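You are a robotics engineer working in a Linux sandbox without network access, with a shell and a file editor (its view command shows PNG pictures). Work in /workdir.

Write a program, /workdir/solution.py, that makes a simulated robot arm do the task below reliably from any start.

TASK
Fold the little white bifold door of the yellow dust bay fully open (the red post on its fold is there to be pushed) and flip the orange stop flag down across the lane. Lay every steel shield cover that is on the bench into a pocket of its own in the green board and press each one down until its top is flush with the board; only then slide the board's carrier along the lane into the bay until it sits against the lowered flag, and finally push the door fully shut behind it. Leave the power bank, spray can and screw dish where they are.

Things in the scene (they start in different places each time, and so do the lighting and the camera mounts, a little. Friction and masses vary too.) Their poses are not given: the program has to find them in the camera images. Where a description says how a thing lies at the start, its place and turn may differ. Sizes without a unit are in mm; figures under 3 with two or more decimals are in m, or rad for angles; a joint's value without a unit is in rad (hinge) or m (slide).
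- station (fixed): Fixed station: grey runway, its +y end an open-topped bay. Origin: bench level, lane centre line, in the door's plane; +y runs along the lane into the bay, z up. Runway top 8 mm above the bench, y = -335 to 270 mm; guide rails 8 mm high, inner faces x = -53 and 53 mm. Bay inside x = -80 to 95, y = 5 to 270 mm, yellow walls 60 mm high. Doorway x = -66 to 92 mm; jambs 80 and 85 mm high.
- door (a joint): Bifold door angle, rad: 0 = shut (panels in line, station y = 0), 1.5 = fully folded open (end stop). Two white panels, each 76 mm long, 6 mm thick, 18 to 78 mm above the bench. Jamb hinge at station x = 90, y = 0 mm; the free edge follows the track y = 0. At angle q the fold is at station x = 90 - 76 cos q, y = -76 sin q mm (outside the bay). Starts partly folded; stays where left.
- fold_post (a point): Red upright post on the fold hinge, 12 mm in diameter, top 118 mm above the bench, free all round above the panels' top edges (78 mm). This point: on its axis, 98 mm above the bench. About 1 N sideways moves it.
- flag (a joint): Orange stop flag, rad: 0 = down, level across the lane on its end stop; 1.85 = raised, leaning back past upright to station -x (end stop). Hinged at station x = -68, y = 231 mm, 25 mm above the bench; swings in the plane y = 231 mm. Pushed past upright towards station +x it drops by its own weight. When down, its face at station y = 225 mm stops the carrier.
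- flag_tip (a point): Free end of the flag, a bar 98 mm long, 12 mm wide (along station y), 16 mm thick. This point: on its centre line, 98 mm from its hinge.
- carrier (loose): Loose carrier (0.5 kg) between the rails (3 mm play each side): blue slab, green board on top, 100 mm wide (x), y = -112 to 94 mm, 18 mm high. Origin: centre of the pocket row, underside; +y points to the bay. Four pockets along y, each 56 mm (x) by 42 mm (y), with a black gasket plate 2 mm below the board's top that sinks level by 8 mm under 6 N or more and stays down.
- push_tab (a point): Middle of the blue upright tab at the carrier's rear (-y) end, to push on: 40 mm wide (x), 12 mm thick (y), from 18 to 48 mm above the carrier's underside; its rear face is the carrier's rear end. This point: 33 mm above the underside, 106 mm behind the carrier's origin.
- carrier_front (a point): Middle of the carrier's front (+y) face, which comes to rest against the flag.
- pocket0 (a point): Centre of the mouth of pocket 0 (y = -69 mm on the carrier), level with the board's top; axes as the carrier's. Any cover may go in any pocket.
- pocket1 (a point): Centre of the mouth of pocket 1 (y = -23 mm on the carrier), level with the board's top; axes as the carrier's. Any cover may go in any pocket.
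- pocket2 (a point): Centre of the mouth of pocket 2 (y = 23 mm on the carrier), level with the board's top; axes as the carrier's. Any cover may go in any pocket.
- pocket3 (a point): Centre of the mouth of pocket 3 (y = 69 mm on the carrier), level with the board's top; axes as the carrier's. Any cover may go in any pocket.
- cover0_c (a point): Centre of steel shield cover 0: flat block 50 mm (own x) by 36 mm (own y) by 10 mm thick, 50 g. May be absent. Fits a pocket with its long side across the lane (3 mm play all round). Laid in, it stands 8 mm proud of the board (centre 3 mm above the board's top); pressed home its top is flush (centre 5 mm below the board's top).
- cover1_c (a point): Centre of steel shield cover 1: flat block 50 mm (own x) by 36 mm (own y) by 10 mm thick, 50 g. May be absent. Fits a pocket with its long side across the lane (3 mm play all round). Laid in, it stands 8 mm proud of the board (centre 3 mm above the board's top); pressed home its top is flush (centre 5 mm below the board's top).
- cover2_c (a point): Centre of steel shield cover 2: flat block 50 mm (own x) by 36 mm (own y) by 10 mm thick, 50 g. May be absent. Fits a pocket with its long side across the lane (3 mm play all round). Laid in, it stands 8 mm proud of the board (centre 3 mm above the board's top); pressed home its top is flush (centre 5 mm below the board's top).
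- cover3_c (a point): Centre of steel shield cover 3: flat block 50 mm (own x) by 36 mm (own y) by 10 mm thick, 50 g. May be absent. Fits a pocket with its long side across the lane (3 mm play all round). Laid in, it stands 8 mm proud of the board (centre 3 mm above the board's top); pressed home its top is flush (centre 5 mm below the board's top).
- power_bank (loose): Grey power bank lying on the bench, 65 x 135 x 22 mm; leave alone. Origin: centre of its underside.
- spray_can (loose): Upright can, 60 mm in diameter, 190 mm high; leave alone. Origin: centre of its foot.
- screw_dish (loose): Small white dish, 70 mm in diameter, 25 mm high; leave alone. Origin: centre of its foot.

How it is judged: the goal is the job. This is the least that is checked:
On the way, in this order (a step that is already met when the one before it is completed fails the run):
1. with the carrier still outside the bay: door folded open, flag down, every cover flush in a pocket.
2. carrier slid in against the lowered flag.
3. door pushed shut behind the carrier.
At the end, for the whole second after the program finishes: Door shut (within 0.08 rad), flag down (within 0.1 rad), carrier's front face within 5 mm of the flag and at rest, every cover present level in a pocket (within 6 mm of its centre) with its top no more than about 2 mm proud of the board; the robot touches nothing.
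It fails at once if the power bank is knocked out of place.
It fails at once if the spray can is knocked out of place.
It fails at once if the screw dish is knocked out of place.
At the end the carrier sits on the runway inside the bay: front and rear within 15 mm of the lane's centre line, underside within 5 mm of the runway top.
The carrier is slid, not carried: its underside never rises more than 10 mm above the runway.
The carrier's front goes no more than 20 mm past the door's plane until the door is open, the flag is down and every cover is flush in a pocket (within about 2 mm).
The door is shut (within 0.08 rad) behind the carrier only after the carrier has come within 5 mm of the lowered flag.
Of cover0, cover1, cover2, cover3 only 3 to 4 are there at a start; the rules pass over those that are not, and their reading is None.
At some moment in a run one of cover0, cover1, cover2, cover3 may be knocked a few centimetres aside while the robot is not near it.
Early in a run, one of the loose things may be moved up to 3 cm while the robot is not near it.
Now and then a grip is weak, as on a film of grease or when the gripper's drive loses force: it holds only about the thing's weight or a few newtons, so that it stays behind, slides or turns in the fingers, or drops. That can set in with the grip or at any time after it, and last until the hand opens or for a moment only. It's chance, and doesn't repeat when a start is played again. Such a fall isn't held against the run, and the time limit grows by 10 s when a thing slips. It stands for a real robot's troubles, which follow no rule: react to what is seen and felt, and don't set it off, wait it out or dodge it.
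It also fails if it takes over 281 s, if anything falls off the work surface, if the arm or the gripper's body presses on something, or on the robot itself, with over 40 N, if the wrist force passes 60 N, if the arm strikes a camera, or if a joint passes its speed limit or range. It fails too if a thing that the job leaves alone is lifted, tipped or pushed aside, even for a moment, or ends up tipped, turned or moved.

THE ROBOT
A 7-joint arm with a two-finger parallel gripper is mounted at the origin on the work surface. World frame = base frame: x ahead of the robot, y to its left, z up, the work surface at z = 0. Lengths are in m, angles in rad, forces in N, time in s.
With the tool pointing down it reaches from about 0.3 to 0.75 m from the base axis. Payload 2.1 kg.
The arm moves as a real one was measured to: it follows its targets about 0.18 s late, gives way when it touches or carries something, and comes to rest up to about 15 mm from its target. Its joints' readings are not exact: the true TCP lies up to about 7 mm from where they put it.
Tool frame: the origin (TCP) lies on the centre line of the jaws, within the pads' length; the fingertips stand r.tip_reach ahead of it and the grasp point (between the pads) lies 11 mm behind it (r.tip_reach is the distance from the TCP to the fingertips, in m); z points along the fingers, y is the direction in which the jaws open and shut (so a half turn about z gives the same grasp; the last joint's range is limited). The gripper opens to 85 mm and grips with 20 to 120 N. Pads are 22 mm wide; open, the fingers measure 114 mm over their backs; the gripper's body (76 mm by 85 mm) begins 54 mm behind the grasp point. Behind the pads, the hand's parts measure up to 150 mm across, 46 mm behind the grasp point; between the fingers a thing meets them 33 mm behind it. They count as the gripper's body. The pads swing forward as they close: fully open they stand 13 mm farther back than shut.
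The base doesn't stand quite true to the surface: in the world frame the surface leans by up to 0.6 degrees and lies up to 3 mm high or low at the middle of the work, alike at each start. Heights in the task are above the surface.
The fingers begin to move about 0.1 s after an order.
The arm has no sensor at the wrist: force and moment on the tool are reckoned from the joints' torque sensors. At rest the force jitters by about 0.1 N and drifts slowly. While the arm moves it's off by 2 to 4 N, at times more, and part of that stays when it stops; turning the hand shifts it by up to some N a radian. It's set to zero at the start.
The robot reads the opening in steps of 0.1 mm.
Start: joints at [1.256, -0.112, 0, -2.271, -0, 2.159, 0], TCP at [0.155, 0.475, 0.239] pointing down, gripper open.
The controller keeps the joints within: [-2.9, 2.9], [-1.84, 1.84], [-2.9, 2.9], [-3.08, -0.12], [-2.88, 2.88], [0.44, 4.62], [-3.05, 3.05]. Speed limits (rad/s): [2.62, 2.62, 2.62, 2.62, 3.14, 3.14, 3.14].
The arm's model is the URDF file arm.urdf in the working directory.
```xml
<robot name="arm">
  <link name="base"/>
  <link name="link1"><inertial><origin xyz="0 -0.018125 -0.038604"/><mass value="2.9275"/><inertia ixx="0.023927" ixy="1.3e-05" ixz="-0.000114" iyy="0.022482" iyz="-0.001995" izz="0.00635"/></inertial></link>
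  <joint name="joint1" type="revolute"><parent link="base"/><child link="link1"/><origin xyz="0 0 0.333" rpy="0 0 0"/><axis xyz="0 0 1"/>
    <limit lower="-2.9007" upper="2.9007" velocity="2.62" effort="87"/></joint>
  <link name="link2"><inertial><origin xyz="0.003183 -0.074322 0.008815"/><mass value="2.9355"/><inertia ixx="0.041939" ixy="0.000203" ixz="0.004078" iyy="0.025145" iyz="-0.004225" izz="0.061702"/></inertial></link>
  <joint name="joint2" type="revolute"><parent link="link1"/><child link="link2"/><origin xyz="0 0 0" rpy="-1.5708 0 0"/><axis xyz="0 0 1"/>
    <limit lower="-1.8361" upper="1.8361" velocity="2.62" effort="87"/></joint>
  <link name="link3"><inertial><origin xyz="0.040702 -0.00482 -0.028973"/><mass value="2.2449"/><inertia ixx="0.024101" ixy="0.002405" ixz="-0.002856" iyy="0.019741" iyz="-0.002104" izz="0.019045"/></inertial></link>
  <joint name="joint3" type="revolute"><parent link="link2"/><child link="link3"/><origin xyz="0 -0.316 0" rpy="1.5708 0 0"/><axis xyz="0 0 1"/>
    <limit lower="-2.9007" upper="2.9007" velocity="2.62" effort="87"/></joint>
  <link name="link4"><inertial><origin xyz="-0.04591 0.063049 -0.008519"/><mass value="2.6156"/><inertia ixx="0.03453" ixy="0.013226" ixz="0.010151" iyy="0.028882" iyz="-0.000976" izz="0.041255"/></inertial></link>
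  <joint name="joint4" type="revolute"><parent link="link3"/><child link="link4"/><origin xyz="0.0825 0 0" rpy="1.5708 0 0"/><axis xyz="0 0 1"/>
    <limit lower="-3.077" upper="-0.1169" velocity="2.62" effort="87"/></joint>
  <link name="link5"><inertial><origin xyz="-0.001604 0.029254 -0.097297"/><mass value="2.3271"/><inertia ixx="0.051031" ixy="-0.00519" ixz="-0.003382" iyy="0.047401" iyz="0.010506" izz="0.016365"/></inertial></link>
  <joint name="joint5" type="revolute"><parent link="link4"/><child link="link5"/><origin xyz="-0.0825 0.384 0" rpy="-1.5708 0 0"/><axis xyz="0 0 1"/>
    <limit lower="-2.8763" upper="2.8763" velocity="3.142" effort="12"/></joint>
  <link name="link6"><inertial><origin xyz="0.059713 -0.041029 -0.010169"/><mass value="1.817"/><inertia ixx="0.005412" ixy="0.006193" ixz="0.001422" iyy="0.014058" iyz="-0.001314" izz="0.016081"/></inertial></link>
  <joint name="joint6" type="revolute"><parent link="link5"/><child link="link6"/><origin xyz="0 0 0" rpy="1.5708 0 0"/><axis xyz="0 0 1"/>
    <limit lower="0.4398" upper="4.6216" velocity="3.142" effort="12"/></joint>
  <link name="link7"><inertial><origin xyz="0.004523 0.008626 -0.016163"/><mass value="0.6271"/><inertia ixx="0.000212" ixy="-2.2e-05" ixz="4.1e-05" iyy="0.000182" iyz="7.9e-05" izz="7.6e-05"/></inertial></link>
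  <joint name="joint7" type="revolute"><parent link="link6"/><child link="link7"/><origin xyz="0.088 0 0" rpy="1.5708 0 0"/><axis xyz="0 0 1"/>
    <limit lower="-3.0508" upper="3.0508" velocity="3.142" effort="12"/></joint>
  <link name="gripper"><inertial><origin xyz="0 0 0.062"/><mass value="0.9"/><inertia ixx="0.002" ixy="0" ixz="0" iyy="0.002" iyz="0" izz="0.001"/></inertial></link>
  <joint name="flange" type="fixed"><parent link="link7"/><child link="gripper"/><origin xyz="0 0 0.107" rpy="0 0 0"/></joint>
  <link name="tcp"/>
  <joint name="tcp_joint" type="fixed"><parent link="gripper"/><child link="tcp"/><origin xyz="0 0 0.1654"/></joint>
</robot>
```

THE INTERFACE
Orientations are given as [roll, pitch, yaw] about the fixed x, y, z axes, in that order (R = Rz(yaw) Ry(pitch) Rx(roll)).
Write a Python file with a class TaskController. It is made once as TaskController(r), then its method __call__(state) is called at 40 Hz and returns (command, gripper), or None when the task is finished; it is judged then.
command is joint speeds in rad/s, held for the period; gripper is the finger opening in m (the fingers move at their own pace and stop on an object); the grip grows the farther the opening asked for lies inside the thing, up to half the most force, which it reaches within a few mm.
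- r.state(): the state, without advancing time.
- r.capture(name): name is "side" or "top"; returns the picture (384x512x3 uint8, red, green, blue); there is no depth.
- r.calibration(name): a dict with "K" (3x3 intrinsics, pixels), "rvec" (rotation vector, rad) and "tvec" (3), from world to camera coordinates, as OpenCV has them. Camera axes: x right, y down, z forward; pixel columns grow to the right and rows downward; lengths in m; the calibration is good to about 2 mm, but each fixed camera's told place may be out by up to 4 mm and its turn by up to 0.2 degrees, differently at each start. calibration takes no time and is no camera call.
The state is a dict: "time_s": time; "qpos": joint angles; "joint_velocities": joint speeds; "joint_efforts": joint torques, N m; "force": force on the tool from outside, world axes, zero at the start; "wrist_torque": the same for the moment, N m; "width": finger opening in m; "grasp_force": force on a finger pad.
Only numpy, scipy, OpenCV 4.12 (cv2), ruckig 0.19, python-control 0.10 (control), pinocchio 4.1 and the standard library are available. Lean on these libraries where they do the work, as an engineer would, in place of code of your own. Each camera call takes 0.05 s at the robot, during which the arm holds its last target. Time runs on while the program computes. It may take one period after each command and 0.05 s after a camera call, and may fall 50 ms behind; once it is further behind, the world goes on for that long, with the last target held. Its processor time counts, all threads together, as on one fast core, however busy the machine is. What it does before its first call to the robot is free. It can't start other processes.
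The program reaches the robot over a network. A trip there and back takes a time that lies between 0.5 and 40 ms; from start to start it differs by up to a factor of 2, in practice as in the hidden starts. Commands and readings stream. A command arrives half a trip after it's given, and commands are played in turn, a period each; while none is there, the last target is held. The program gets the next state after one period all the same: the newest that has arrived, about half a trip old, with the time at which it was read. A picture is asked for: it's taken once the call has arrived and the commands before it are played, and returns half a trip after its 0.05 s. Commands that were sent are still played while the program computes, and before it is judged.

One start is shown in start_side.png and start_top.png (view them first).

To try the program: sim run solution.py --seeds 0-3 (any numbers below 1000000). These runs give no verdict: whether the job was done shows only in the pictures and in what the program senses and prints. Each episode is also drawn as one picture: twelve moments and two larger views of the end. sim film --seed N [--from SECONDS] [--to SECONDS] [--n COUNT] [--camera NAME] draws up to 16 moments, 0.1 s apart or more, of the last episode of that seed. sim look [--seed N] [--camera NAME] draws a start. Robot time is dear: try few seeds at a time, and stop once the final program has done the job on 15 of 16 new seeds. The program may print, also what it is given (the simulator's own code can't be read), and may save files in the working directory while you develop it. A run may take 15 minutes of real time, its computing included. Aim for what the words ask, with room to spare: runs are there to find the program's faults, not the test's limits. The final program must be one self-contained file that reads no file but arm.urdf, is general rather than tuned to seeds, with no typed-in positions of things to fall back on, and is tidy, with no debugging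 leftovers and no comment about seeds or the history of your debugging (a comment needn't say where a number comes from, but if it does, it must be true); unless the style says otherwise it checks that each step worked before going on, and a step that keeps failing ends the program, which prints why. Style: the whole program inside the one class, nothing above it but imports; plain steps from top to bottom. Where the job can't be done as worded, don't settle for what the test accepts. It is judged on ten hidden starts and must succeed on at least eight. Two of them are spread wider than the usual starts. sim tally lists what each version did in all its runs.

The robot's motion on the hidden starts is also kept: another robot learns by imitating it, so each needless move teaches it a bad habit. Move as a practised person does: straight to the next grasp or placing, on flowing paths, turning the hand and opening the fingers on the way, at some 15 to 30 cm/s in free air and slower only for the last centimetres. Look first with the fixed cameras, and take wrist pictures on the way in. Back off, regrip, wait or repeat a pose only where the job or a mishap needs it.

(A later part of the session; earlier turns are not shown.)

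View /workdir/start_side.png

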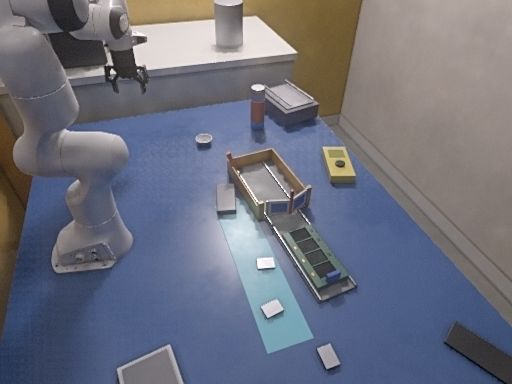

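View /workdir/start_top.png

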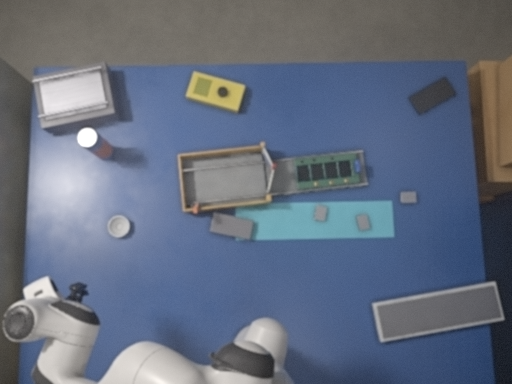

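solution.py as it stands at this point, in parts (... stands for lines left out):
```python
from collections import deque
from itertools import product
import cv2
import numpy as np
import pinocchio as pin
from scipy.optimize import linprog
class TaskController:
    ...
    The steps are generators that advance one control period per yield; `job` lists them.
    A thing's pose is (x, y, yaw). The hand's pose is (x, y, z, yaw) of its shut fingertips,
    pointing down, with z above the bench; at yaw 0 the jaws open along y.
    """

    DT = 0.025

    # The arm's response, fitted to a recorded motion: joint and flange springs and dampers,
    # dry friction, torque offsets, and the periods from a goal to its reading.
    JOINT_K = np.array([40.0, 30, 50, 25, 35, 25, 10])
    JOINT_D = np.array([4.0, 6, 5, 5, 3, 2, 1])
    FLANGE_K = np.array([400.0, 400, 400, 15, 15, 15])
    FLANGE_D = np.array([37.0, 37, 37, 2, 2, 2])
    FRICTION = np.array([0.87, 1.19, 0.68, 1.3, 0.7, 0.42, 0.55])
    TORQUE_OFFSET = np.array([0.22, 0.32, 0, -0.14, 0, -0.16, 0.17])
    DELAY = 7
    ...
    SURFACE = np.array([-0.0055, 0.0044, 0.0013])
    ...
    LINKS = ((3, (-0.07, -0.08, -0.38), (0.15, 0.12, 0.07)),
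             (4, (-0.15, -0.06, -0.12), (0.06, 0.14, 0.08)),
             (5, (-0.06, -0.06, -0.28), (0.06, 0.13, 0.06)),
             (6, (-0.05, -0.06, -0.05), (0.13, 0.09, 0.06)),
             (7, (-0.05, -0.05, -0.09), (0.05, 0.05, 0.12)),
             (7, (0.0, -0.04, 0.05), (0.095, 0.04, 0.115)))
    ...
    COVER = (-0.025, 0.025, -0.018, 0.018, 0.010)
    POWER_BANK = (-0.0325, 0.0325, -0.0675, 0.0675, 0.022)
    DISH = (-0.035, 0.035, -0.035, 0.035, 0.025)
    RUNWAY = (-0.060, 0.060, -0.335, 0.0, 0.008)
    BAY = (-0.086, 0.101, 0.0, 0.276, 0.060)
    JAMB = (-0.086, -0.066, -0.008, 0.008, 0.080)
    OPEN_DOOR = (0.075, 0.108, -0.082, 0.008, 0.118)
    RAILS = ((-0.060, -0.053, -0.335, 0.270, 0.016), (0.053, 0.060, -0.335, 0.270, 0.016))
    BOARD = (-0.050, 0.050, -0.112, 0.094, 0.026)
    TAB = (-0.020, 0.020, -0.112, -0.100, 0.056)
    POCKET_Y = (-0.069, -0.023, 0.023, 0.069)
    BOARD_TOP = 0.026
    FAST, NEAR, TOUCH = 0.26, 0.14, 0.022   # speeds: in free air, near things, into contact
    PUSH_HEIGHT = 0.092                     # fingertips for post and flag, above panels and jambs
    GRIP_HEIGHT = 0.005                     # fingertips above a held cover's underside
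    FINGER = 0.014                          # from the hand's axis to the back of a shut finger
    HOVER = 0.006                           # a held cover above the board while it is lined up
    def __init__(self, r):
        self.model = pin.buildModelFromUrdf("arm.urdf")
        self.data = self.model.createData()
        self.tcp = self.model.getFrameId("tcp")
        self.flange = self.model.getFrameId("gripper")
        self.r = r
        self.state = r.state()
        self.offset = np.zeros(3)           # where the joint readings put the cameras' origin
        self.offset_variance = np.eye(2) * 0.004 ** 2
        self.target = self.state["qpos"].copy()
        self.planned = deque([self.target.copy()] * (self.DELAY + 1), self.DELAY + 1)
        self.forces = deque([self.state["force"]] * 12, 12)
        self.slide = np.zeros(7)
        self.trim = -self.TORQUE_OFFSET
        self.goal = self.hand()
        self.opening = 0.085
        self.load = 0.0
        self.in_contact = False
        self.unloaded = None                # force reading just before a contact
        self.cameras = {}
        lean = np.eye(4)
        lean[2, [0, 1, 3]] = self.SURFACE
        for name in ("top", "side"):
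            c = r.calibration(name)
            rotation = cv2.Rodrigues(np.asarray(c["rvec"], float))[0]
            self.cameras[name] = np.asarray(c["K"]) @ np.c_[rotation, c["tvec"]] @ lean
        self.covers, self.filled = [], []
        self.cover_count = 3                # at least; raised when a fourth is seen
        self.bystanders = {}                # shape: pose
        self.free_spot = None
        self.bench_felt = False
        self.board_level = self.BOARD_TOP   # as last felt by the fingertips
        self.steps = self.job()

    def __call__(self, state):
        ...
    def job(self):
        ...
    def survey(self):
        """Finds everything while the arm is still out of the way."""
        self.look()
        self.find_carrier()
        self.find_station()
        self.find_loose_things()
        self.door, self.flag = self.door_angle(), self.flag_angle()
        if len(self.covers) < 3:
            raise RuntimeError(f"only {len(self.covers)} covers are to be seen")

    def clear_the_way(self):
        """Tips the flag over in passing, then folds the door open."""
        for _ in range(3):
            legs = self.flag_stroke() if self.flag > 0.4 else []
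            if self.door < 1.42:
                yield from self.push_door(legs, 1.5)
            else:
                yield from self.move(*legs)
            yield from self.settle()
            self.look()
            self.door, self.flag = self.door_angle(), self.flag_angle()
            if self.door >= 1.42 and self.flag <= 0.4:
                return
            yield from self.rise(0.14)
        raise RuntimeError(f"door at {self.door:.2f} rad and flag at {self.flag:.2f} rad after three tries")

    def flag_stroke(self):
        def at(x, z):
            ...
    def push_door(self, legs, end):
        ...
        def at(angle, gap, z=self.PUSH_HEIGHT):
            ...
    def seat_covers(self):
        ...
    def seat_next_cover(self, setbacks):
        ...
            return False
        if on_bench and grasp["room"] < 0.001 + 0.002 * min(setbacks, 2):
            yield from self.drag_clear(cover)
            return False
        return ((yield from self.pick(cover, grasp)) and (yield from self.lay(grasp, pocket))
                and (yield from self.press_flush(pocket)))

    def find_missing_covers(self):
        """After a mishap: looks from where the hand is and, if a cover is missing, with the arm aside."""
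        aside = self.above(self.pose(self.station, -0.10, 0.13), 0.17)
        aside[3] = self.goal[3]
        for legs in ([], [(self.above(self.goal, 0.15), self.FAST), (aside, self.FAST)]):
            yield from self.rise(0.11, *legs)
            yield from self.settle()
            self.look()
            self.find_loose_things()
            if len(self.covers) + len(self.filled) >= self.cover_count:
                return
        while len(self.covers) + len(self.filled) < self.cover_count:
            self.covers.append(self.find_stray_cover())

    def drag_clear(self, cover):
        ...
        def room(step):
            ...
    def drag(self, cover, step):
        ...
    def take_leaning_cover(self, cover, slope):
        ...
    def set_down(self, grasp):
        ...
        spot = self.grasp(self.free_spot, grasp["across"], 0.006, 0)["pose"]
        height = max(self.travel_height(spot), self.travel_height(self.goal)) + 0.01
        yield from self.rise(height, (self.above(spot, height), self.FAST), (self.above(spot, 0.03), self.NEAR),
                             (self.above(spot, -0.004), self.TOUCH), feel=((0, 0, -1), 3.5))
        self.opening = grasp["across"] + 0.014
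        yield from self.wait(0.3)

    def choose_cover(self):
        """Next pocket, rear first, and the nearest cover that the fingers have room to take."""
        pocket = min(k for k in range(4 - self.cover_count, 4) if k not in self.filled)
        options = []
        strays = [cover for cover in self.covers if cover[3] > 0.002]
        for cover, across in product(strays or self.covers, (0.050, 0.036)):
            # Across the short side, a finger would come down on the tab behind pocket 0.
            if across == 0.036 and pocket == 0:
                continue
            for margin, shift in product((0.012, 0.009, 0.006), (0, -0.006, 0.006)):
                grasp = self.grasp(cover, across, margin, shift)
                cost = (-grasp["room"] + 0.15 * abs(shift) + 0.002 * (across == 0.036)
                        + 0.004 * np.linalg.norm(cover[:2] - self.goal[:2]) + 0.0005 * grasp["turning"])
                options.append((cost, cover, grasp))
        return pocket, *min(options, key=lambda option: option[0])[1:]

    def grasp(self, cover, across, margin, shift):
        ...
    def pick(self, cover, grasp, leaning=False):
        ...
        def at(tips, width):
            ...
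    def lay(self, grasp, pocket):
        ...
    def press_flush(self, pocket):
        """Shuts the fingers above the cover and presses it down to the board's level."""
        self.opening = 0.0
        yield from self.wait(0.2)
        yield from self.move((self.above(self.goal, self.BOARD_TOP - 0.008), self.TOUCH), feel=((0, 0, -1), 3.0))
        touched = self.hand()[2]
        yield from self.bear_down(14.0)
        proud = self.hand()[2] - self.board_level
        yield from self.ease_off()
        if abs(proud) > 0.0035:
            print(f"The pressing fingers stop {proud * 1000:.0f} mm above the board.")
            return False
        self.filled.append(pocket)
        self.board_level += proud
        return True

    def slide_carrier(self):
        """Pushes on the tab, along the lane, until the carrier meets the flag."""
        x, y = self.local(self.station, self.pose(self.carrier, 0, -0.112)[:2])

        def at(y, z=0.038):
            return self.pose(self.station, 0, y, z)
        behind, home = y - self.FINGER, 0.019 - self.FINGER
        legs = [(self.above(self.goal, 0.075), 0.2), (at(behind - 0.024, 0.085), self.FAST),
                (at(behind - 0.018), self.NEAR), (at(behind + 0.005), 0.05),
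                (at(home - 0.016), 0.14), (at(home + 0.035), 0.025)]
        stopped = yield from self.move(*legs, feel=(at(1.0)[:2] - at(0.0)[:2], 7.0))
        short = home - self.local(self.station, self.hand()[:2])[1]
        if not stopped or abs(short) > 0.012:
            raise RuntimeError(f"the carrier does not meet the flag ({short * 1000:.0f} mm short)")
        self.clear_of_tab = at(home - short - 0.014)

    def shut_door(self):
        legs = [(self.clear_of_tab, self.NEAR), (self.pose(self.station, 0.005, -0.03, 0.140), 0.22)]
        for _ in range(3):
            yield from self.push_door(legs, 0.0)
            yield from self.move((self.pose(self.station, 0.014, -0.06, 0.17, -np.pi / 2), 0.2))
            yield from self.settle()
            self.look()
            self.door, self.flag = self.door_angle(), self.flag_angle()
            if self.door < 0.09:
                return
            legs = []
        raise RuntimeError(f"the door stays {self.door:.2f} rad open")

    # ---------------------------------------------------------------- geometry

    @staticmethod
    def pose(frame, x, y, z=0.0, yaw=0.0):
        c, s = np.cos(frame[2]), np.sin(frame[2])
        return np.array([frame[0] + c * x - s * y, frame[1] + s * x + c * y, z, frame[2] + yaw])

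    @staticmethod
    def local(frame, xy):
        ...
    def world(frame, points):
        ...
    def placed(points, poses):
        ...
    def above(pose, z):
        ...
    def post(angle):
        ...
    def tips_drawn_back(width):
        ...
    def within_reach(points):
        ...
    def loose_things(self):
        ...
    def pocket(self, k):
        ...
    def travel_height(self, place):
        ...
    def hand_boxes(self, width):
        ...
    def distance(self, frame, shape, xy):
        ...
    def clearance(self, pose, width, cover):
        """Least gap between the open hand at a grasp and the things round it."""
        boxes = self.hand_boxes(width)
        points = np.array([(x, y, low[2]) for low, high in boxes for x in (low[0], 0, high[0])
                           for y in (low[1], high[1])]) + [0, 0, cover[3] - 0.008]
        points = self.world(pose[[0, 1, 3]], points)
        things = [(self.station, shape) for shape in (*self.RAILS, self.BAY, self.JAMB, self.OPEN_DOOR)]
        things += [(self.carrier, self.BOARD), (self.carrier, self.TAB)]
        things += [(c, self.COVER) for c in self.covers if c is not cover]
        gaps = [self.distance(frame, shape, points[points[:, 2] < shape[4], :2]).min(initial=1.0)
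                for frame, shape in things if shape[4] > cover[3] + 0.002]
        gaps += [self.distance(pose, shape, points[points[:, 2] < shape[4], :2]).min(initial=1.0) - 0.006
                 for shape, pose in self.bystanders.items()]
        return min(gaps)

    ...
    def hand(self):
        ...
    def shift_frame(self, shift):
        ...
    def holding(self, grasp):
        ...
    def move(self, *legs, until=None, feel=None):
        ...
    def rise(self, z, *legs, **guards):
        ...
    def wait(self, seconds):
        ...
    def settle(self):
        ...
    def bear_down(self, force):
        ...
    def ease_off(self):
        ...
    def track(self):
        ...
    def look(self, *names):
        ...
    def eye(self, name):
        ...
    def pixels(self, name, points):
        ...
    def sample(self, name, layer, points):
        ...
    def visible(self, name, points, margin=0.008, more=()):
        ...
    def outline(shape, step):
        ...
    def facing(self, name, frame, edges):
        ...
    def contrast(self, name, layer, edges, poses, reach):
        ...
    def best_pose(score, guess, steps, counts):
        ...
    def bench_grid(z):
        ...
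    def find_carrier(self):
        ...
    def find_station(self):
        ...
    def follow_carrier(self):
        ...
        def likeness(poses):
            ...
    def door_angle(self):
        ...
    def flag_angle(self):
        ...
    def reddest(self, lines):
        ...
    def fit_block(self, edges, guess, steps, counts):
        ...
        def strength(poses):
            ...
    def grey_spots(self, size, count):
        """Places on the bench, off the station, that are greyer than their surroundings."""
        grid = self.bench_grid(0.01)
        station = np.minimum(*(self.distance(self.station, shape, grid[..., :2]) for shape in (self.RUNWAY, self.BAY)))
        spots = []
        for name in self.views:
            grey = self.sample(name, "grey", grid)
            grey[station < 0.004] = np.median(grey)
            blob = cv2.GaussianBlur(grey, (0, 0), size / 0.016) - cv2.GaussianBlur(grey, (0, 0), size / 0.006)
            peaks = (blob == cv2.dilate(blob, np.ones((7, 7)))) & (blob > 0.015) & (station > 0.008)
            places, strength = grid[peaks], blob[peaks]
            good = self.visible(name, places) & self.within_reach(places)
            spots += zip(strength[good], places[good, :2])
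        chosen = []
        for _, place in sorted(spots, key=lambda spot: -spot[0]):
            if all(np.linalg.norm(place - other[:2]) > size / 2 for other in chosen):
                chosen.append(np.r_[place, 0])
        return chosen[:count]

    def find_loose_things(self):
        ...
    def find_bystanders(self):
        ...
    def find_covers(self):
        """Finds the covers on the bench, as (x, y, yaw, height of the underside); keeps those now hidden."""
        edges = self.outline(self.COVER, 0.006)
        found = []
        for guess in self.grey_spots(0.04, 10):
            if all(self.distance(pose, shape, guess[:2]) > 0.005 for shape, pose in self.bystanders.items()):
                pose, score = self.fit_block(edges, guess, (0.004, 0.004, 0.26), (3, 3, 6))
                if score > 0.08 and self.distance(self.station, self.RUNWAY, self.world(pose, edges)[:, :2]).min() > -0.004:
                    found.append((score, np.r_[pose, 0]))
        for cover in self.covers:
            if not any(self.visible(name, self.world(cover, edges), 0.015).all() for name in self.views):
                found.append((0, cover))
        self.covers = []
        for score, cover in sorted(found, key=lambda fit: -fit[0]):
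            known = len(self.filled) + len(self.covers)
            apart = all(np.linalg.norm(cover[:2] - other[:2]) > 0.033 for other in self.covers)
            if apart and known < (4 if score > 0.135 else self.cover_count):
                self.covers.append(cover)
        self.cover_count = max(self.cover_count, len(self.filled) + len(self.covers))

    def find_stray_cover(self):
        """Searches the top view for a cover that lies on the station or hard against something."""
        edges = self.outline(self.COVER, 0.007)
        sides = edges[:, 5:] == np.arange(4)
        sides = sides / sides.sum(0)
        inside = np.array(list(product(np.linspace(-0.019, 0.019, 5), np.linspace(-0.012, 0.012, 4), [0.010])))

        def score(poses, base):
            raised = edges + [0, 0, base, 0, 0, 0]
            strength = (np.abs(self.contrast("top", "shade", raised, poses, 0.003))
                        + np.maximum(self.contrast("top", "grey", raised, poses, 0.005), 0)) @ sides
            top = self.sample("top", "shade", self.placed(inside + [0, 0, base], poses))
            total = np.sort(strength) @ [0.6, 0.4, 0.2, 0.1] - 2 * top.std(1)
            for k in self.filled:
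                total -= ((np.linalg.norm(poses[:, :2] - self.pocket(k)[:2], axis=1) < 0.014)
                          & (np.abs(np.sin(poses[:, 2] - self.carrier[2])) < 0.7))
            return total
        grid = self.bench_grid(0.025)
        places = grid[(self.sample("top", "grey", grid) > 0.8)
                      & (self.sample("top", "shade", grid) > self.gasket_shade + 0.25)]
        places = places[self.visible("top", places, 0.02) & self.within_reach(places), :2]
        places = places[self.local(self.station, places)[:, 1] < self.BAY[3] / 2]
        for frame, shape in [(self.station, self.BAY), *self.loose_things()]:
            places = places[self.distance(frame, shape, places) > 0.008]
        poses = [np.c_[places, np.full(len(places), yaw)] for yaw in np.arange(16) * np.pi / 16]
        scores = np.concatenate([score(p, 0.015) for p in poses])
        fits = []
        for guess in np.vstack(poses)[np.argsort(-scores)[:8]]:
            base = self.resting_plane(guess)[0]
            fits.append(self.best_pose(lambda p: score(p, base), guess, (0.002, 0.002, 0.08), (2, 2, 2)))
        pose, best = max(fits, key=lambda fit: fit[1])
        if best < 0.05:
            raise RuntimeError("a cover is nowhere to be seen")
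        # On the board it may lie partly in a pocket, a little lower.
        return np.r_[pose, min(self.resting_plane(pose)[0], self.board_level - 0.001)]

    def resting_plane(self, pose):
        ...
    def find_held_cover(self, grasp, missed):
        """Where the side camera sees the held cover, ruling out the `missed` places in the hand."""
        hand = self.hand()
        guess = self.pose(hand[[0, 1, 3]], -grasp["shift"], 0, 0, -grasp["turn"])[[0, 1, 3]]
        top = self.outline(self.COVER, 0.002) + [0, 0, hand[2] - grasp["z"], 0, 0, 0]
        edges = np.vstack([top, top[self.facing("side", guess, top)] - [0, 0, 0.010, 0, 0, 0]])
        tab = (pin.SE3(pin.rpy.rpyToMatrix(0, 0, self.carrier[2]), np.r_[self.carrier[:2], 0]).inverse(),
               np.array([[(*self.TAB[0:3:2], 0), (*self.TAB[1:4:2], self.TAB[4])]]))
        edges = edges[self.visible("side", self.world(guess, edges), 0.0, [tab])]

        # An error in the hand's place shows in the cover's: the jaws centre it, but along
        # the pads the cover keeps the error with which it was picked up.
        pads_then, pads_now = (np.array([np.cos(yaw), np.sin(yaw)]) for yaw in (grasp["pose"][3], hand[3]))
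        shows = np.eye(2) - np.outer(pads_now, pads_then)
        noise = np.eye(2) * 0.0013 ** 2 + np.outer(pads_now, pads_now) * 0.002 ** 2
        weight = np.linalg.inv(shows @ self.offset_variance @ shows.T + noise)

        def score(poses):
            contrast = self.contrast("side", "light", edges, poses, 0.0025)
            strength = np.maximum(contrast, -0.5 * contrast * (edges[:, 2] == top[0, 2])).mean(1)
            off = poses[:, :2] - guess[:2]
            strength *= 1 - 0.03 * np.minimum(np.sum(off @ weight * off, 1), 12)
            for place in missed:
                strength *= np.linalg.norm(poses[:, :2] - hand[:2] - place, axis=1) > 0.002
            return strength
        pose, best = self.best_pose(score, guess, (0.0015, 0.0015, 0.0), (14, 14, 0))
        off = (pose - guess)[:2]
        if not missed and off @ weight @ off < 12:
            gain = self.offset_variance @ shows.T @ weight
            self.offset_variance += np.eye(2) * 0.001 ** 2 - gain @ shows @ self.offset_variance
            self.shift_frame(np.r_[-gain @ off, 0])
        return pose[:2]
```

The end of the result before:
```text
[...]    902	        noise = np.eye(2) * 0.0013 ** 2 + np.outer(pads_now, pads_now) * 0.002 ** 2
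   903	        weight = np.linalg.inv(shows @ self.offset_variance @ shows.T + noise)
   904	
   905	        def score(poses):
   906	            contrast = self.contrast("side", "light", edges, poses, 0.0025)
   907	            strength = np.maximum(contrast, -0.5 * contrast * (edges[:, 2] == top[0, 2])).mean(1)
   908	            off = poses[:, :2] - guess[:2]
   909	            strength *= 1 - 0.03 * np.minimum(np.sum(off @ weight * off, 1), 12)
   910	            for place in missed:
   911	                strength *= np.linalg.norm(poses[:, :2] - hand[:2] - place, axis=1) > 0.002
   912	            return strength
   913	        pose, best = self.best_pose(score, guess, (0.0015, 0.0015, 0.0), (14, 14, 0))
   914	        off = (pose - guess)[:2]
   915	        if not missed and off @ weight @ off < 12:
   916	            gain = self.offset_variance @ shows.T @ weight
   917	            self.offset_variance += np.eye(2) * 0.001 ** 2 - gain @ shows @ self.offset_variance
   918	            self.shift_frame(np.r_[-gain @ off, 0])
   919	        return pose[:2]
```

```bash
cd /workdir && cp solution.py before_tidy.py && python3 - <<'EOF'
s=open('solution.py').read()
def rep(a,b):
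    global s
    assert s.count(a)==1,(a,s.count(a))
    s=s.replace(a,b)
rep('''        touched = self.hand()[2]
        yield from self.bear_down(14.0)''','''        yield from self.bear_down(14.0)''')
rep('''        x, y = self.local(self.station, self.pose(self.carrier, 0, -0.112)[:2])

        def at(y, z=0.038):
            return self.pose(self.station, 0, y, z)
        behind, home = y - self.FINGER, 0.019 - self.FINGER
''','''        def at(y, z=0.038):
            return self.pose(self.station, 0, y, z)
        rear = self.local(self.station, self.pose(self.carrier, 0, -0.112)[:2])[1]
        behind, home = rear - self.FINGER, 0.019 - self.FINGER
''')
rep("pose, best = self.best_pose(score, guess, (0.0015","pose, _ = self.best_pose(score, guess, (0.0015")
rep('''            self.door, self.flag = self.door_angle(), self.flag_angle()
            if self.door < 0.09:''','''            self.door = self.door_angle()
            if self.door < 0.08:''')
rep('''    def shut_door(self):
''','''    def shut_door(self):
        """Backs off the tab, climbs out of the doorway and pushes the door to."""
''')
rep('''        aside = self.above(self.pose(self.station, -0.10, 0.13), 0.17)
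        aside[3] = self.goal[3]
''','''        aside = self.pose(self.station, -0.10, 0.13, 0.17, self.goal[3] - self.station[2])
''')
rep('''        station = np.minimum(*(self.distance(self.station, shape, grid[..., :2]) for shape in (self.RUNWAY, self.BAY)))
''','''        station = np.minimum(self.distance(self.station, self.RUNWAY, grid[..., :2]),
                             self.distance(self.station, self.BAY, grid[..., :2]))
''')
rep('''                if score > 0.08 and self.distance(self.station, self.RUNWAY, self.world(pose, edges)[:, :2]).min() > -0.004:
''','''                gap = self.distance(self.station, self.RUNWAY, self.world(pose, edges)[:, :2]).min()
                if score > 0.08 and gap > -0.004:
''')
rep('''        gaps += [self.distance(pose, shape, points[points[:, 2] < shape[4], :2]).min(initial=1.0) - 0.006
                 for shape, pose in self.bystanders.items()]''','''        gaps += [self.distance(frame, shape, points[points[:, 2] < shape[4], :2]).min(initial=1.0) - 0.006
                 for shape, frame in self.bystanders.items()]''')
rep('''    # The arm's response, fitted to a recorded motion: joint and flange springs and dampers,
    # dry friction, torque offsets, and the periods from a goal to its reading.
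''','''    # A model of the arm's response: joint and flange springs and dampers, dry friction,
    # torque offsets, and the periods from a goal to its reading.
''')
rep('''        self.slide = np.zeros(7)
        self.trim = -self.TORQUE_OFFSET
''','''        self.slide = np.zeros(7)            # share of each joint's friction that is being overcome
        self.trim = -self.TORQUE_OFFSET     # torques that take out the standing error
''')
rep('''        self.load = 0.0
''','''        self.load = 0.0                     # downward force asked of the hand
''')
rep('''        poses = [np.c_[places, np.full''','''        if not len(places):
            raise RuntimeError("a cover is nowhere to be seen")
        poses = [np.c_[places, np.full''')
rep('''        edges = edges[self.visible("side", self.world(guess, edges), 0.0, [tab])]
''','''        edges = edges[self.visible("side", self.world(guess, edges), 0.0, [tab])]
        if not len(edges):
            return guess[:2]
''')
# recoveries into their own section
a=s.index("    def find_missing_covers(self):"); b=s.index("    def choose_cover(self):")
block=s[a:b]; s=s[:a]+s[b:]
rep("    # ---------------------------------------------------------------- geometry\n",
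    "    # ---------------------------------------------------------------- after a mishap\n\n"+block+
    "    # ---------------------------------------------------------------- geometry\n")
rep('"""After a mishap: looks from where','"""Looks from where')
open('solution.py','w').write(s)
EOF
awk 'length>120' solution.py; python3 -m py_compile solution.py; python3 -m pyflakes solution.py 2>&1 | head; sim run solution.py --seeds 200-203
```

```text
seed 200: ran (59.23 s, 0.92 s of it while the program computed)
  peaks (forces smoothed over 0.04 s; joint_speed as a share of its limit): {'wrist_N': 19.0, 'joint_speed': 0.52}
  printed:
    Done.
seed 201: ran (48.87 s, 0.86 s of it while the program computed)
  peaks (forces smoothed over 0.04 s; joint_speed as a share of its limit): {'wrist_N': 17.95, 'joint_speed': 0.58}
  printed:
    Done.
seed 202: ran (50.48 s, 0.81 s of it while the program computed)
  peaks (forces smoothed over 0.04 s; joint_speed as a share of its limit): {'wrist_N': 18.2, 'joint_speed': 0.48}
  printed:
    Done.
seed 203: ran (60.61 s, 1.02 s of it while the program computed)
  peaks (forces smoothed over 0.04 s; joint_speed as a share of its limit): {'wrist_N': 18.75, 'joint_speed': 0.49}
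  printed:
    Done.
seed 200 drawn, picture: /workdir/pics/film_86_200.png
seed 201 drawn, picture: /workdir/pics/film_86_201.png
seed 202 drawn, picture: /workdir/pics/film_86_202.png
seed 203 drawn, picture: /workdir/pics/film_86_203.png
4 run
```

View /workdir/pics/film_86_200.png

View /workdir/pics/film_86_201.png

View /workdir/pics/film_86_202.png

View /workdir/pics/film_86_203.png

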